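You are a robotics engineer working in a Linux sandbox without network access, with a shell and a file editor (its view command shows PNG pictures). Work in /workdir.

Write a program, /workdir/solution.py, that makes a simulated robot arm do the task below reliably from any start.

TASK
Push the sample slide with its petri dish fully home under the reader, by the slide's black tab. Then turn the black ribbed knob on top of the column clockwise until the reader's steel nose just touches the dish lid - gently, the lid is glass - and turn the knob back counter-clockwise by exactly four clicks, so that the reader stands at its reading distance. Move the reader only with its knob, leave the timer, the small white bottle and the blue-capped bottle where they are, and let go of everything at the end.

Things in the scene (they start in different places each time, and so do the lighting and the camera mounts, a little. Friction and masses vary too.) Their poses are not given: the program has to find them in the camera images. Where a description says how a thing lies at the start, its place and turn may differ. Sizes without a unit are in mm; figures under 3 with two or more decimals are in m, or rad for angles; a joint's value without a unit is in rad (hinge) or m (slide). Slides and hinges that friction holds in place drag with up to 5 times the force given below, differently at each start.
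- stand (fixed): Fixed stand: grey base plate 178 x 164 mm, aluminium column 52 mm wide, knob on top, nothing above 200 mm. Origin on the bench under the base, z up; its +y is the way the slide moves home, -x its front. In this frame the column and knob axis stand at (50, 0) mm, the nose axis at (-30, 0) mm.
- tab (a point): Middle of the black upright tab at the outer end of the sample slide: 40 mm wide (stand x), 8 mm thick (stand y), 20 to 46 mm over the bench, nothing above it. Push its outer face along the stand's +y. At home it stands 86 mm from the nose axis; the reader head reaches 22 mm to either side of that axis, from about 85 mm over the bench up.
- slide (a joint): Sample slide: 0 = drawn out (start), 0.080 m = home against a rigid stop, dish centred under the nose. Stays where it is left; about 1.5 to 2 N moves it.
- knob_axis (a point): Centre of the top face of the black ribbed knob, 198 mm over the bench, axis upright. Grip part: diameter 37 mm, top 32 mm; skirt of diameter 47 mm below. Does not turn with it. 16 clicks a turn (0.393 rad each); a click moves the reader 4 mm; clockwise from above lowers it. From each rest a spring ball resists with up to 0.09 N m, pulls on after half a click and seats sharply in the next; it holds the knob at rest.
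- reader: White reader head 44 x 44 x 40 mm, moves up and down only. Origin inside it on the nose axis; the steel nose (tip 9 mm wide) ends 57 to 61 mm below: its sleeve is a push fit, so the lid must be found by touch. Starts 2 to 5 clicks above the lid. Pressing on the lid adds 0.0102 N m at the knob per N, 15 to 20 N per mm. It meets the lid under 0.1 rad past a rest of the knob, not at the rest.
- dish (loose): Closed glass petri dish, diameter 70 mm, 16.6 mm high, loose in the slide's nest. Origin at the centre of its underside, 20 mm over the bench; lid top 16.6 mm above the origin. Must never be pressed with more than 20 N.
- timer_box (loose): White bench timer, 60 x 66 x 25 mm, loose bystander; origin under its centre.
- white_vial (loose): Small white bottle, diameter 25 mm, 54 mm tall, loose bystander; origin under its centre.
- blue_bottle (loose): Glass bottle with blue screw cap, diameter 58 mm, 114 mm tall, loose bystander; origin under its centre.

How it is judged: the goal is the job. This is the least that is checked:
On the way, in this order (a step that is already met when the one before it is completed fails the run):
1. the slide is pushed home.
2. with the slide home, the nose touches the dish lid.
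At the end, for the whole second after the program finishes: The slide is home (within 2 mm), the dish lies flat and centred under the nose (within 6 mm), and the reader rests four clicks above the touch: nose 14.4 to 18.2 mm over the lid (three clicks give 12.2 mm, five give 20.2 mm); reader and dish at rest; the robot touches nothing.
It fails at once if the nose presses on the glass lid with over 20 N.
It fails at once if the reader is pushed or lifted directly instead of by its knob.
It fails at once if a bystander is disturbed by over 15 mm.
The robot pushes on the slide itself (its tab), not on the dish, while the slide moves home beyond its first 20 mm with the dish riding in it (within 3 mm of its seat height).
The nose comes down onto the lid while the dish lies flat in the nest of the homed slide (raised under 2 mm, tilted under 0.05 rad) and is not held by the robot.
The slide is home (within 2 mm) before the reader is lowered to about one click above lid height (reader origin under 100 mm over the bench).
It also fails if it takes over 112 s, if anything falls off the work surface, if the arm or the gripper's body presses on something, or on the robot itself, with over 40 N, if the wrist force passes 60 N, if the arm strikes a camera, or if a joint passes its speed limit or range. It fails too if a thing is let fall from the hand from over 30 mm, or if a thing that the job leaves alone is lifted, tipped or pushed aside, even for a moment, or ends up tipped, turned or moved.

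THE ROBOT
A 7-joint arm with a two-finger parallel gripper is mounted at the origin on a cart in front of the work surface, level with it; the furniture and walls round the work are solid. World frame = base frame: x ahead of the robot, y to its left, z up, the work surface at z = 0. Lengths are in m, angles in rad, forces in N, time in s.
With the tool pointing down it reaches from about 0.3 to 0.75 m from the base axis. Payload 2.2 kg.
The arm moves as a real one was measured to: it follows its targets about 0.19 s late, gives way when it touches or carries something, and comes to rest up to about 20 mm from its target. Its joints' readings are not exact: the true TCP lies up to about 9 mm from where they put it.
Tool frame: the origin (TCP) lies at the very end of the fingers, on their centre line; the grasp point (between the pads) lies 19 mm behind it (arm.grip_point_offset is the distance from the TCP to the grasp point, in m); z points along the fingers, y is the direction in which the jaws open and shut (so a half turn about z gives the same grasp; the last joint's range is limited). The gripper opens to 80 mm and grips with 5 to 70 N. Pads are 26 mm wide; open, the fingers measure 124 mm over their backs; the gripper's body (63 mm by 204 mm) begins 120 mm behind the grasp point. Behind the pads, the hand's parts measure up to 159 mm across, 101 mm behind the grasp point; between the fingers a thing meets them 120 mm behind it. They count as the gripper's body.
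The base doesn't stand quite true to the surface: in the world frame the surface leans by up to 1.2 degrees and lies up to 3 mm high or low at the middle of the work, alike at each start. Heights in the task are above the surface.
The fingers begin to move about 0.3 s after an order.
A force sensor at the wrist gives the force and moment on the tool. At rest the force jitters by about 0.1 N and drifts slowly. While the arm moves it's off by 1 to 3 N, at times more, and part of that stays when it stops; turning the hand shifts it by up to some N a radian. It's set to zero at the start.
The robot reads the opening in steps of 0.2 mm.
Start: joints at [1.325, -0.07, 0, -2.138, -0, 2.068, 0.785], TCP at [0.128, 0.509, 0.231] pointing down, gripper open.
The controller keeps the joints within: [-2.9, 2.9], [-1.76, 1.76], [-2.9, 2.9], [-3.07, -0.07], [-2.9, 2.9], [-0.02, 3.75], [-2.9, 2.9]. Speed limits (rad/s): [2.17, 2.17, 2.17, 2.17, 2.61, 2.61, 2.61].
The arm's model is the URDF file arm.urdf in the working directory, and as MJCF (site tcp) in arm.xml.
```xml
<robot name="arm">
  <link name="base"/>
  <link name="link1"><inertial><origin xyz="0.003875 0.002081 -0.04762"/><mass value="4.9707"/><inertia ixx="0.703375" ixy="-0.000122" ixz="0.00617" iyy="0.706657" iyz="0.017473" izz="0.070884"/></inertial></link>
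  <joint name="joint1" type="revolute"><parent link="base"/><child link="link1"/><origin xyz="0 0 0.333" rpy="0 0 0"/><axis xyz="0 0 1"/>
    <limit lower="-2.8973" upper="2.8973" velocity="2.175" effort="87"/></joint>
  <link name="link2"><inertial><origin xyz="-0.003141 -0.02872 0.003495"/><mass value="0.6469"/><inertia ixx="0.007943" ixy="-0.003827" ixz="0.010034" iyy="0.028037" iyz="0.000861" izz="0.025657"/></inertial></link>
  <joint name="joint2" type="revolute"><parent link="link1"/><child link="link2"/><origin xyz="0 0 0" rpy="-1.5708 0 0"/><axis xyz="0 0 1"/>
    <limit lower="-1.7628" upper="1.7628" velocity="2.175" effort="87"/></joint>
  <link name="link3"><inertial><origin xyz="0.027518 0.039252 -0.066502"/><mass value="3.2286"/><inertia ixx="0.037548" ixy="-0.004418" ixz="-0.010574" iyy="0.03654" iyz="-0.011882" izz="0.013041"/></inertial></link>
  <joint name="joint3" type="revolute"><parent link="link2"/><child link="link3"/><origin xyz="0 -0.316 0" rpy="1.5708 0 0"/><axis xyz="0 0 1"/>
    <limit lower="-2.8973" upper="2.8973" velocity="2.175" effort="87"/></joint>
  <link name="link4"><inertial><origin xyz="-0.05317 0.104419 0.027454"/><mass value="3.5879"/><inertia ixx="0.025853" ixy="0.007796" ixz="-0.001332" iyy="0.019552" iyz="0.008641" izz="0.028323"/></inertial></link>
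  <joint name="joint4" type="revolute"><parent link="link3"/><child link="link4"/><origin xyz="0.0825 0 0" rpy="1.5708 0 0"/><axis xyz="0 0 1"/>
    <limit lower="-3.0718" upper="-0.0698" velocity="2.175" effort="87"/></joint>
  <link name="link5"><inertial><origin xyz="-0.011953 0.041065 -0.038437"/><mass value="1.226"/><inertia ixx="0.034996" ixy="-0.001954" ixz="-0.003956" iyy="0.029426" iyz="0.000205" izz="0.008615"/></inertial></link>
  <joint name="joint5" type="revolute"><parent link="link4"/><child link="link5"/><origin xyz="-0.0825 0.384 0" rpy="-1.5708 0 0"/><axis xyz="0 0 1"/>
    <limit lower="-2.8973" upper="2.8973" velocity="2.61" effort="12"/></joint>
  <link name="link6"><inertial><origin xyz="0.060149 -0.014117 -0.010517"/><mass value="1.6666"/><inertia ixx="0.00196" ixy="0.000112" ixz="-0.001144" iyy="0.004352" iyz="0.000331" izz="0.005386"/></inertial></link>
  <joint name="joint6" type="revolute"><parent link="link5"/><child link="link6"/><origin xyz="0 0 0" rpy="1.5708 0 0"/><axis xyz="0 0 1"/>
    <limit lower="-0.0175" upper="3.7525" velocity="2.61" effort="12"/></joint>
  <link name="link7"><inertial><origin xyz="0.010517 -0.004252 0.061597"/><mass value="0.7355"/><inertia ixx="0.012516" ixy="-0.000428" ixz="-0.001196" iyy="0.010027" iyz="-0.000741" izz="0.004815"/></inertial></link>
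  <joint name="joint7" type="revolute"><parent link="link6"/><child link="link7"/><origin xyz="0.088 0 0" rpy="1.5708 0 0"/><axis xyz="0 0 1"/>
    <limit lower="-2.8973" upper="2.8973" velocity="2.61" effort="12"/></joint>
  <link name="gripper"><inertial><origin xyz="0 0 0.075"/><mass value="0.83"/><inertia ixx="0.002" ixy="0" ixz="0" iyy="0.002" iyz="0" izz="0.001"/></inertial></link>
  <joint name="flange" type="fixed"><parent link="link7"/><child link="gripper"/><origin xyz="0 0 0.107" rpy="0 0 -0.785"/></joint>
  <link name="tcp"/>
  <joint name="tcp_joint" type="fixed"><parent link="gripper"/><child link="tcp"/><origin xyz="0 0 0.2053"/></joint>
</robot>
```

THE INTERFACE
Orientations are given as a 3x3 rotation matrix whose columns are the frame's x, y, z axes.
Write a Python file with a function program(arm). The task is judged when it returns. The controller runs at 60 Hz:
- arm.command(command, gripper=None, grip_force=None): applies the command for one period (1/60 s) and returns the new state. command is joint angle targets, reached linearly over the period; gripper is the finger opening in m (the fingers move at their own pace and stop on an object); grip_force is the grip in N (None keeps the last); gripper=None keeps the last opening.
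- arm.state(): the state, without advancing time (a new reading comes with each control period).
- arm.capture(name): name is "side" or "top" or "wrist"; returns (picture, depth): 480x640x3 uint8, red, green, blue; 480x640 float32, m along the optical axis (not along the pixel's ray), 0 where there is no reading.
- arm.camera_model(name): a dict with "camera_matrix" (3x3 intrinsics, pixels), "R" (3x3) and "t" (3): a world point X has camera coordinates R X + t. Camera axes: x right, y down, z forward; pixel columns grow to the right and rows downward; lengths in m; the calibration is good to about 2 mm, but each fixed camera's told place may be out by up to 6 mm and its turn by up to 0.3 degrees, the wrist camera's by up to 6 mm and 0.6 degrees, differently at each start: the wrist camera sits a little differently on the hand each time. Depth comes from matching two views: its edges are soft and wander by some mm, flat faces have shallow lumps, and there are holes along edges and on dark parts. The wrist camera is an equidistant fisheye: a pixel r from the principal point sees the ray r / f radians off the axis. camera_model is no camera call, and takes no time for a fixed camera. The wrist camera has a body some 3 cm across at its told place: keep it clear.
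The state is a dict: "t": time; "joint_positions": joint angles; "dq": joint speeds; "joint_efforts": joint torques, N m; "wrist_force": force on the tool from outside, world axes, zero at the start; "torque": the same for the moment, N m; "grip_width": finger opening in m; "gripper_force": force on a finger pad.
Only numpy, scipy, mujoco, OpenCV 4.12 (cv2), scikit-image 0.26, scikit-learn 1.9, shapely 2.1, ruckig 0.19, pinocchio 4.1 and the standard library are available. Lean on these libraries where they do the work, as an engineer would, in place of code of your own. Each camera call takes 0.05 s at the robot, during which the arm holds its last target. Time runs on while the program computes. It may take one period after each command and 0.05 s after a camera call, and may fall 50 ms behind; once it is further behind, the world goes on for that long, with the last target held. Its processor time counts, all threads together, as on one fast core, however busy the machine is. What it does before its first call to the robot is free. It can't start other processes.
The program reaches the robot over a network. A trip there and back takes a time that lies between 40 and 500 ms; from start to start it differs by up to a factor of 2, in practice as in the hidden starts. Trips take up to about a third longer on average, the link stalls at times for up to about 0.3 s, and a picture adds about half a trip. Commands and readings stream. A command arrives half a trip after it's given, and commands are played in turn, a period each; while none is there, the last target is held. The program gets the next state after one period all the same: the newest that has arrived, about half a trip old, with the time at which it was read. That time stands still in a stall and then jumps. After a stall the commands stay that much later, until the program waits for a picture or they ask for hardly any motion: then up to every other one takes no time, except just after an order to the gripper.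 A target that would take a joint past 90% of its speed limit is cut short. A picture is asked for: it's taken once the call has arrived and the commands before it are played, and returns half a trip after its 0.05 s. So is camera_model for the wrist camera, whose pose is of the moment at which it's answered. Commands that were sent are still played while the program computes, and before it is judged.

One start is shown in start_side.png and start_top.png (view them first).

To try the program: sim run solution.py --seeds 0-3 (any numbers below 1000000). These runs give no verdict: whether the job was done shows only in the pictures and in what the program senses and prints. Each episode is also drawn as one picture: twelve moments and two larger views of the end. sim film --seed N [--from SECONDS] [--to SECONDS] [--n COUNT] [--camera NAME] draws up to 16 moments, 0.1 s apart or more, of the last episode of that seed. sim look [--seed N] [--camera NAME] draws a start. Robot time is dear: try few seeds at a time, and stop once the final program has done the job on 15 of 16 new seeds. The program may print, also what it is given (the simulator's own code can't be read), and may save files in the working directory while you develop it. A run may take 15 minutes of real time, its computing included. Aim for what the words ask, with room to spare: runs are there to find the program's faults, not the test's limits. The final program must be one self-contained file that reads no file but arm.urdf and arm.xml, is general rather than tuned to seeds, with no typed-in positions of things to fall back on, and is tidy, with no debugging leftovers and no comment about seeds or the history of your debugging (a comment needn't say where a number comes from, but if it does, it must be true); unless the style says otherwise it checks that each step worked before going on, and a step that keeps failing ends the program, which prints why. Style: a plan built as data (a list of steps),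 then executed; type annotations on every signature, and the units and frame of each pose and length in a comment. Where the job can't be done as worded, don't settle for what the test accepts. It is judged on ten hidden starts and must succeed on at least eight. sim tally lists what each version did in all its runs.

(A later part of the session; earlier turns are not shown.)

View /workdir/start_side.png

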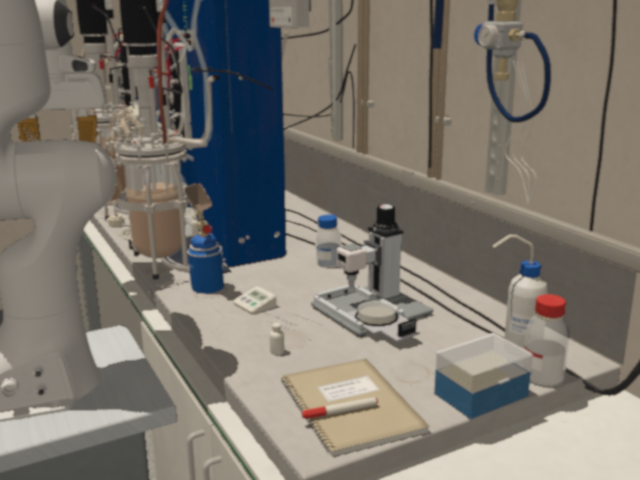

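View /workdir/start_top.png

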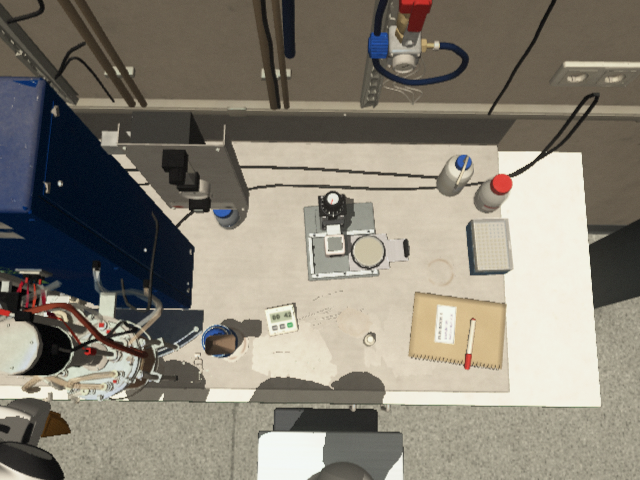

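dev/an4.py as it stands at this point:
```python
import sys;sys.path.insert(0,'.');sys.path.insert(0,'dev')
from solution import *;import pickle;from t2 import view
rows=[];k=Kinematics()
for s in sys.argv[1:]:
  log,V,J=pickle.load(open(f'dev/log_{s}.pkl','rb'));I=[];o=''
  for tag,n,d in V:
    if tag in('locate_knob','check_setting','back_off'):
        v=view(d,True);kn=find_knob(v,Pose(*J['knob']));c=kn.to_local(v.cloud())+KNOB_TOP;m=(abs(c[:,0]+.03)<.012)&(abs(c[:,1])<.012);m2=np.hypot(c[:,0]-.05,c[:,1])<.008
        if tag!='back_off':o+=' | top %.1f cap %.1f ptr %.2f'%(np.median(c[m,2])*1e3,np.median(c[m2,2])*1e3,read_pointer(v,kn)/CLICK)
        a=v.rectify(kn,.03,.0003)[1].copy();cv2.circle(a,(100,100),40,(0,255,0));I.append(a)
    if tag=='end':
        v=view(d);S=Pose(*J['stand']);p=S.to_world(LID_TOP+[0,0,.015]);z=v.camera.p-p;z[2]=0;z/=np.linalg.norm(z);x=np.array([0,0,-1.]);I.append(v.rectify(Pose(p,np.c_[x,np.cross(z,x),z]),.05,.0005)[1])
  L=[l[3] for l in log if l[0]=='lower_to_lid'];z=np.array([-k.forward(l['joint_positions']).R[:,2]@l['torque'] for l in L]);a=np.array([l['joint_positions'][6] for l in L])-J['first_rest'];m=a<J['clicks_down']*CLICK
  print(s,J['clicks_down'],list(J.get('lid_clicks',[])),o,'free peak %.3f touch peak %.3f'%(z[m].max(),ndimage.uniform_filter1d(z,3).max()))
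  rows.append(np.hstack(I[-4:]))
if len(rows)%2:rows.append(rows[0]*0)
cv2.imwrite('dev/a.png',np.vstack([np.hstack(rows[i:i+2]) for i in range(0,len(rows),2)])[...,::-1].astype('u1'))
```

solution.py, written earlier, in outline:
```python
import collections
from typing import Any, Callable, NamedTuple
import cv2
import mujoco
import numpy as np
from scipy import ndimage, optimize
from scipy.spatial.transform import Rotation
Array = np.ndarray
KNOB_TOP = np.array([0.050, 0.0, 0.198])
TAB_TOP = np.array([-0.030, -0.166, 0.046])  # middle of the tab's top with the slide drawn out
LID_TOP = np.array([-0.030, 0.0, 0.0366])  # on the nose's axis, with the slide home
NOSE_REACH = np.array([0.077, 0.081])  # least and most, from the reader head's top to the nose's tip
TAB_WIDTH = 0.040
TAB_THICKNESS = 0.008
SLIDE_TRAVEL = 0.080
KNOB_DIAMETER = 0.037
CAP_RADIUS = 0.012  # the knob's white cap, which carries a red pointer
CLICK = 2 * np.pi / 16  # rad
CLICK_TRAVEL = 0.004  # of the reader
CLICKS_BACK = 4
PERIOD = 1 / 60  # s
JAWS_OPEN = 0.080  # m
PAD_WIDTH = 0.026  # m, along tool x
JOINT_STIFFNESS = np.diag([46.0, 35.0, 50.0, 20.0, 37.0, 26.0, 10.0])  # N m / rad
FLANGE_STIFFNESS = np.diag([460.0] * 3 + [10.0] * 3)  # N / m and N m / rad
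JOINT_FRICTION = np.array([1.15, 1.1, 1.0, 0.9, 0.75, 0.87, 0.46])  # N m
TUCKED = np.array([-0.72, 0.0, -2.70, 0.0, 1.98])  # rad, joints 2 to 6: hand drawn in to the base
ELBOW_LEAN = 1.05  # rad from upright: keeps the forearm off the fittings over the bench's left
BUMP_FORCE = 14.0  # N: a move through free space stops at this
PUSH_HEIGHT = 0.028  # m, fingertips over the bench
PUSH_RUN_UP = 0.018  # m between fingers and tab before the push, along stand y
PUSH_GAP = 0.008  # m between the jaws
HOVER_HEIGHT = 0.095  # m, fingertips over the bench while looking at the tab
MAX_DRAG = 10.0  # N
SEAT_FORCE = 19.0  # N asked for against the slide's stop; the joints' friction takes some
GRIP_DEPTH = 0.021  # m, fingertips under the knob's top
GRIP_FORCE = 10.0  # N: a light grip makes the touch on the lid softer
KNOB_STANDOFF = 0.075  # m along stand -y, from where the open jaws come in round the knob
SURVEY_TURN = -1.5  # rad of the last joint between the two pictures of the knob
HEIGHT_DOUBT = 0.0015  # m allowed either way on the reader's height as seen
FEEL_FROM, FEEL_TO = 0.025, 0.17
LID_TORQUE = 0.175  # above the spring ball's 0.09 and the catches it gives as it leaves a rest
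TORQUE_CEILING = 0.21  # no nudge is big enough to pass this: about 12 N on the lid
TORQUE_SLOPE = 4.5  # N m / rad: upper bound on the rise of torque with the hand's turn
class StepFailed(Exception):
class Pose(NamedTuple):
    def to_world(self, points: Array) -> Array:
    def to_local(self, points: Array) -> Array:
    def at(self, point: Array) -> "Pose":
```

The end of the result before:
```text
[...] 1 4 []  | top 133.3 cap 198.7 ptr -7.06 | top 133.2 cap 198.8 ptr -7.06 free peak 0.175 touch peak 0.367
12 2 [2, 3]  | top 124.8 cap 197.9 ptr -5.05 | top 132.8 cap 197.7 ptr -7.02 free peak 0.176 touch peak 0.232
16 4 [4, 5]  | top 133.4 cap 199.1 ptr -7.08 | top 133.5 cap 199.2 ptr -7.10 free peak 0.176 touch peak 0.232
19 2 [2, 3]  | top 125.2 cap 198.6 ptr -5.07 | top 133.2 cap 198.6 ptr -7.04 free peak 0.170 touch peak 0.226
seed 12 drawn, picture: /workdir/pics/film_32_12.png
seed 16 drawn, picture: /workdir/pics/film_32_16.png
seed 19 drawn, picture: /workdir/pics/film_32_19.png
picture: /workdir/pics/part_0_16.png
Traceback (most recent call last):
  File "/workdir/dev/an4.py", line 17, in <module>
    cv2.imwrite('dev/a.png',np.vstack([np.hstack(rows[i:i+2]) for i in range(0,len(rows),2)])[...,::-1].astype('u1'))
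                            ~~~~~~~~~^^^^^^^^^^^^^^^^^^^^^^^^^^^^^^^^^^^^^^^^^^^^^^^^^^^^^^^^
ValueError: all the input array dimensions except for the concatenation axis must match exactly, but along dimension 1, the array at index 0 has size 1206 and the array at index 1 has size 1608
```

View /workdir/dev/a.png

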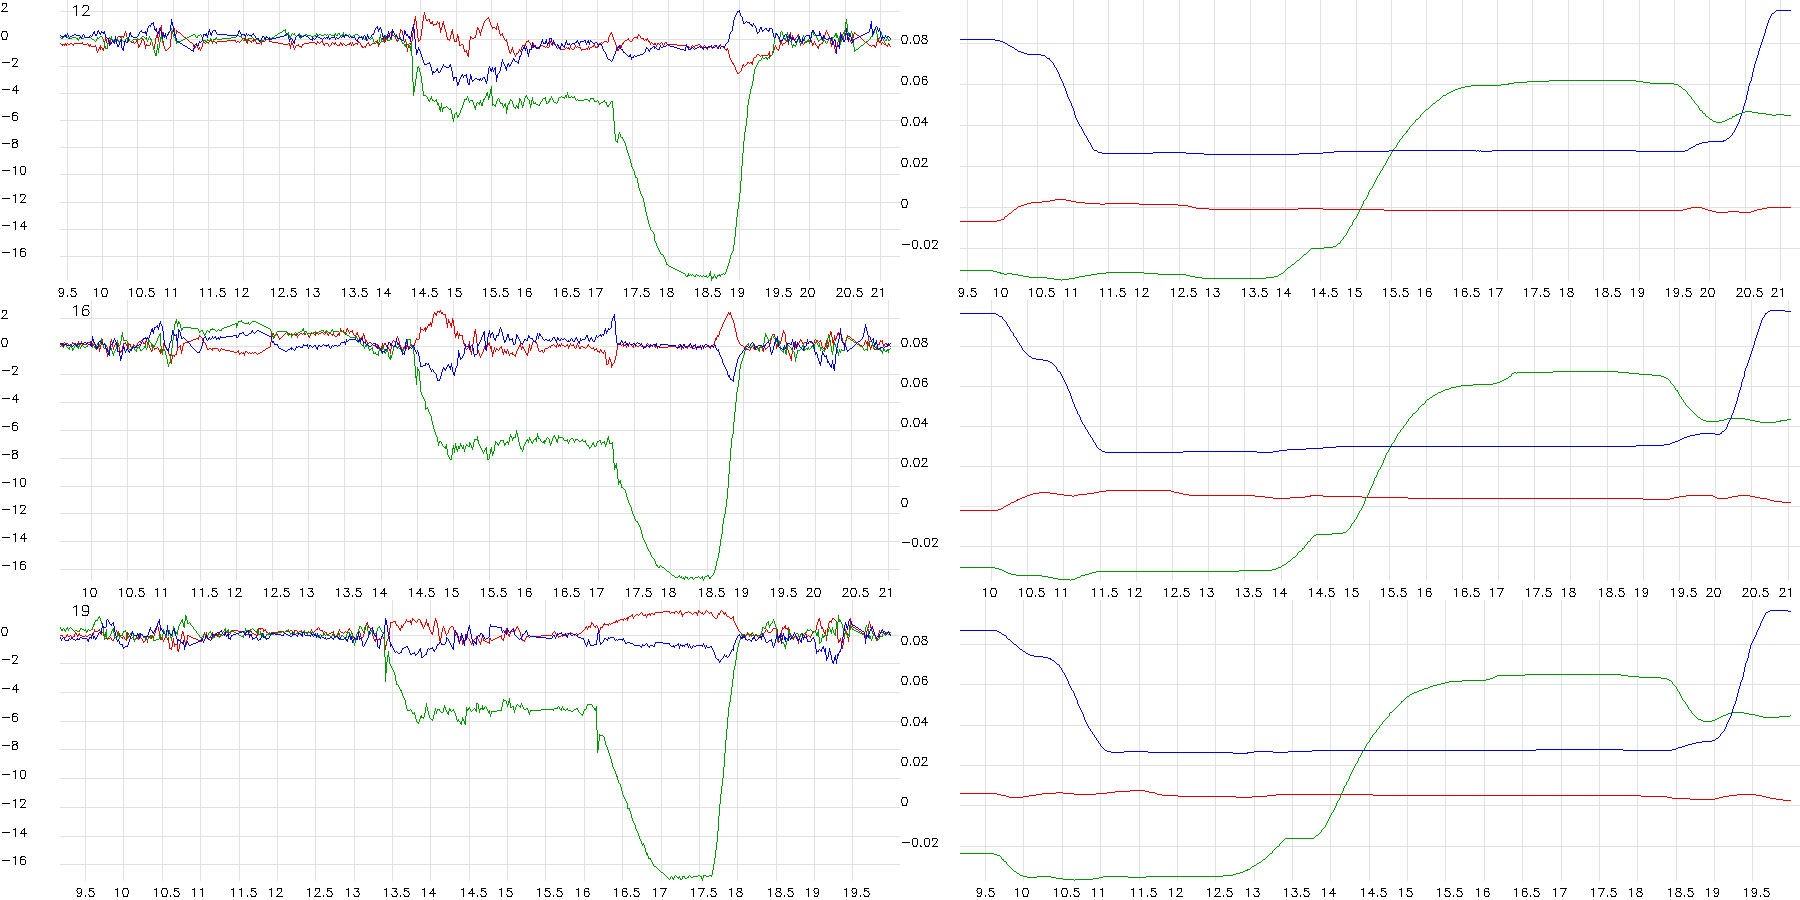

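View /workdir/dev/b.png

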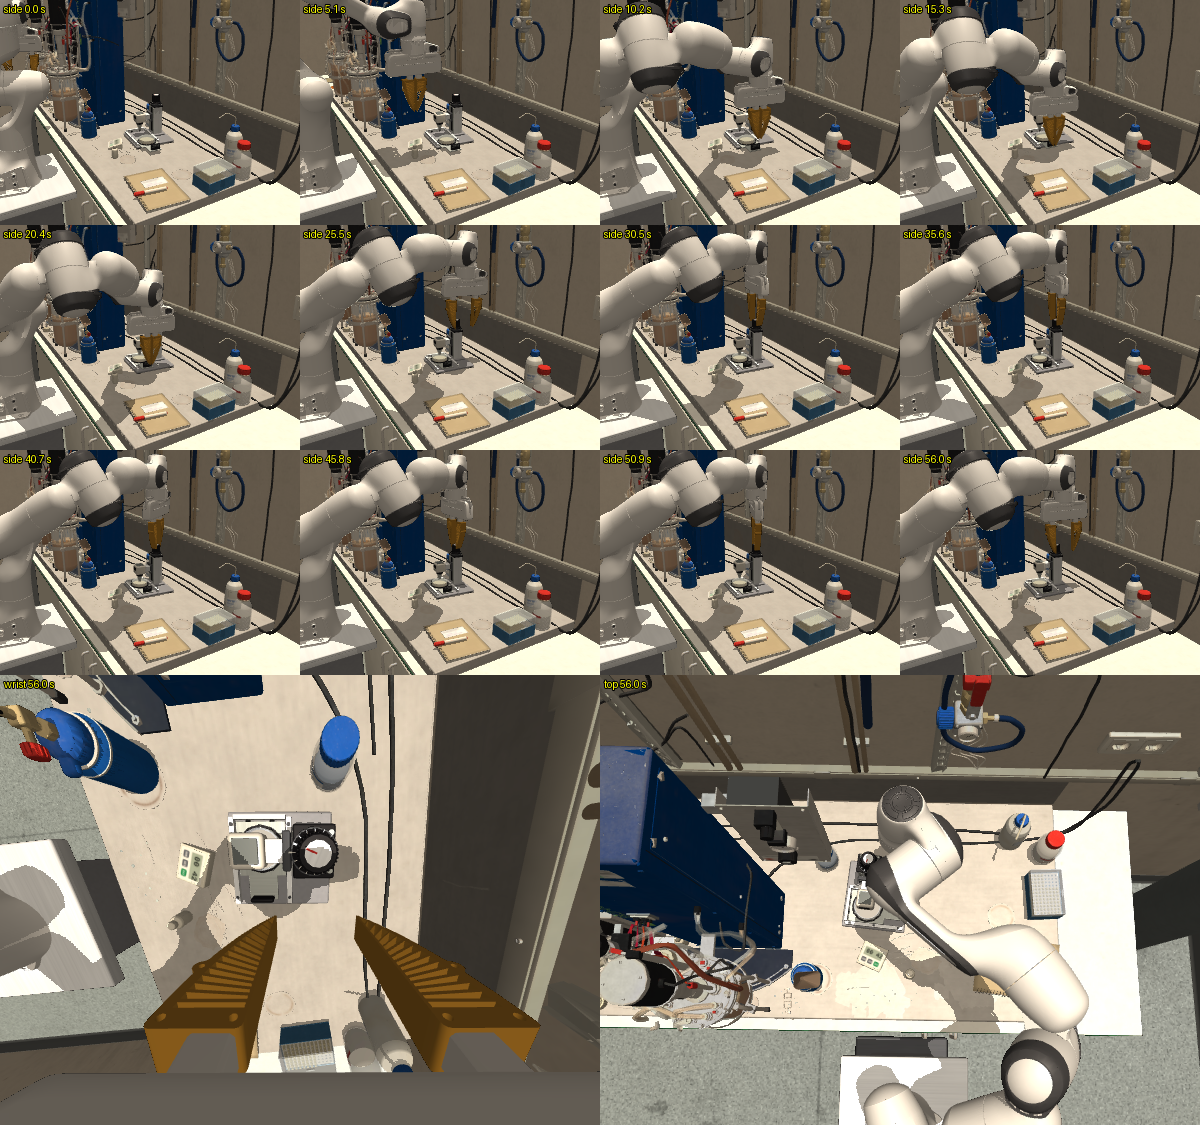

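```bash
cd /workdir; python3 dev/an4.py 12 16 19 >/dev/null; python3 - <<'E'
import sys;sys.path.insert(0,'.')
from solution import *;import pickle
k=Kinematics();log,V,J=pickle.load(open('dev/log_16.pkl','rb'))
for l in log[::12]:
    s=l[3]
    if 8<s['t']<14.5: print(round(s['t'],1),k.forward(s['joint_positions']).p.round(3),k.hand.xpos.round(3),s['wrist_force'].round(1),s['torque'].round(2))
E
sim film --seed 16 --from 11.5 --to 12.3 --n 2 --camera wrist; sim film --seed 16 --from 11.5 --to 12.3 --n 2 --camera top;  sim film --seed 12 --from 34 --to 42 --n 2 --camera top
```

View /workdir/dev/a.png

View /workdir/pics/part_0_16.png

```text
8.2 [ 0.631 -0.295  0.1  ] [ 0.544 -0.31   0.285] [ 0.  -0.1 -0. ] [-0.2   0.86 -0.01]
8.6 [ 0.632 -0.294  0.102] [ 0.544 -0.309  0.287] [ 0.   0.4 -0. ] [-0.2   0.85 -0.  ]
8.8 [ 0.633 -0.293  0.106] [ 0.545 -0.307  0.291] [ 0.3 -0.1  0.1] [-0.18  0.85 -0.01]
8.8 [ 0.633 -0.293  0.106] [ 0.545 -0.307  0.291] [ 0.3 -0.3  0.2] [-0.18  0.84 -0.  ]
9.7 [ 0.632 -0.293  0.106] [ 0.544 -0.307  0.291] [ 0.2 -0.1  0.1] [-0.18  0.85 -0.01]
9.9 [ 0.632 -0.293  0.106] [ 0.544 -0.307  0.291] [0.1 0.1 0.2] [-0.18  0.84 -0.01]
10.1 [ 0.632 -0.294  0.105] [ 0.544 -0.307  0.29 ] [-0.1  0.2 -0.2] [-0.14  0.89  0.02]
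10.3 [ 0.637 -0.296  0.097] [ 0.548 -0.309  0.282] [ 0.5 -0.1  0.2] [-0.19  0.84 -0.02]
10.5 [ 0.64  -0.296  0.085] [ 0.552 -0.31   0.27 ] [-0.1  0.3 -0.1] [-0.18  0.87 -0.01]
10.7 [ 0.642 -0.296  0.082] [ 0.553 -0.31   0.267] [ 0.4 -0.2  0.2] [-0.18  0.83 -0.02]
10.9 [ 0.642 -0.297  0.08 ] [ 0.553 -0.311  0.264] [-0.2 -0.   1.3] [-0.17  0.83 -0.01]
11.1 [ 0.641 -0.299  0.066] [ 0.552 -0.311  0.251] [-0.4 -1.3  0.2] [-0.17  0.84 -0.02]
11.5 [ 0.642 -0.295  0.039] [ 0.553 -0.309  0.223] [ 0.4  1.4 -0.4] [0.04 0.87 0.08]
11.7 [ 0.643 -0.294  0.036] [ 0.553 -0.309  0.22 ] [-0.5  1.2  0.6] [0.12 0.92 0.09]
12.0 [ 0.643 -0.294  0.036] [ 0.553 -0.309  0.22 ] [-0.6  1.7  0.7] [0.19 0.98 0.12]
12.2 [ 0.643 -0.294  0.036] [ 0.553 -0.309  0.22 ] [-0.8  1.7  0.9] [0.19 0.98 0.12]
12.6 [ 0.641 -0.294  0.036] [ 0.553 -0.309  0.221] [ 0.3  1.1 -0.2] [0.13 0.74 0.1 ]
12.8 [ 0.64  -0.295  0.036] [ 0.552 -0.309  0.221] [ 0.7  1.1 -0.3] [0.13 0.76 0.09]
13.0 [ 0.64  -0.295  0.036] [ 0.552 -0.309  0.221] [ 0.5  1.  -0.2] [0.12 0.73 0.1 ]
13.2 [ 0.64  -0.295  0.036] [ 0.552 -0.309  0.221] [0.7 1.3 0.1] [0.12 0.74 0.09]
13.4 [ 0.64  -0.295  0.036] [ 0.552 -0.309  0.221] [0.8 1.2 0.1] [0.12 0.72 0.09]
13.6 [ 0.64  -0.295  0.036] [ 0.552 -0.308  0.221] [1.  0.9 0.5] [0.07 0.71 0.07]
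13.8 [ 0.639 -0.294  0.036] [ 0.551 -0.308  0.221] [0.2 0.1 0.3] [-0.11  0.81  0.01]
14.0 [ 0.638 -0.293  0.037] [ 0.55  -0.306  0.222] [-0.2 -0.5 -0.3] [-0.2   0.85 -0.03]
14.2 [ 0.638 -0.287  0.037] [ 0.549 -0.3    0.222] [0.4 0.  0.6] [-0.19  0.86 -0.02]
14.4 [ 0.637 -0.28   0.038] [ 0.548 -0.293  0.222] [-0.3  0.5 -0.2] [-0.18  0.86 -0.02]
picture: /workdir/pics/part_1_16.png
picture: /workdir/pics/part_2_16.png
picture: /workdir/pics/part_3_12.png
```

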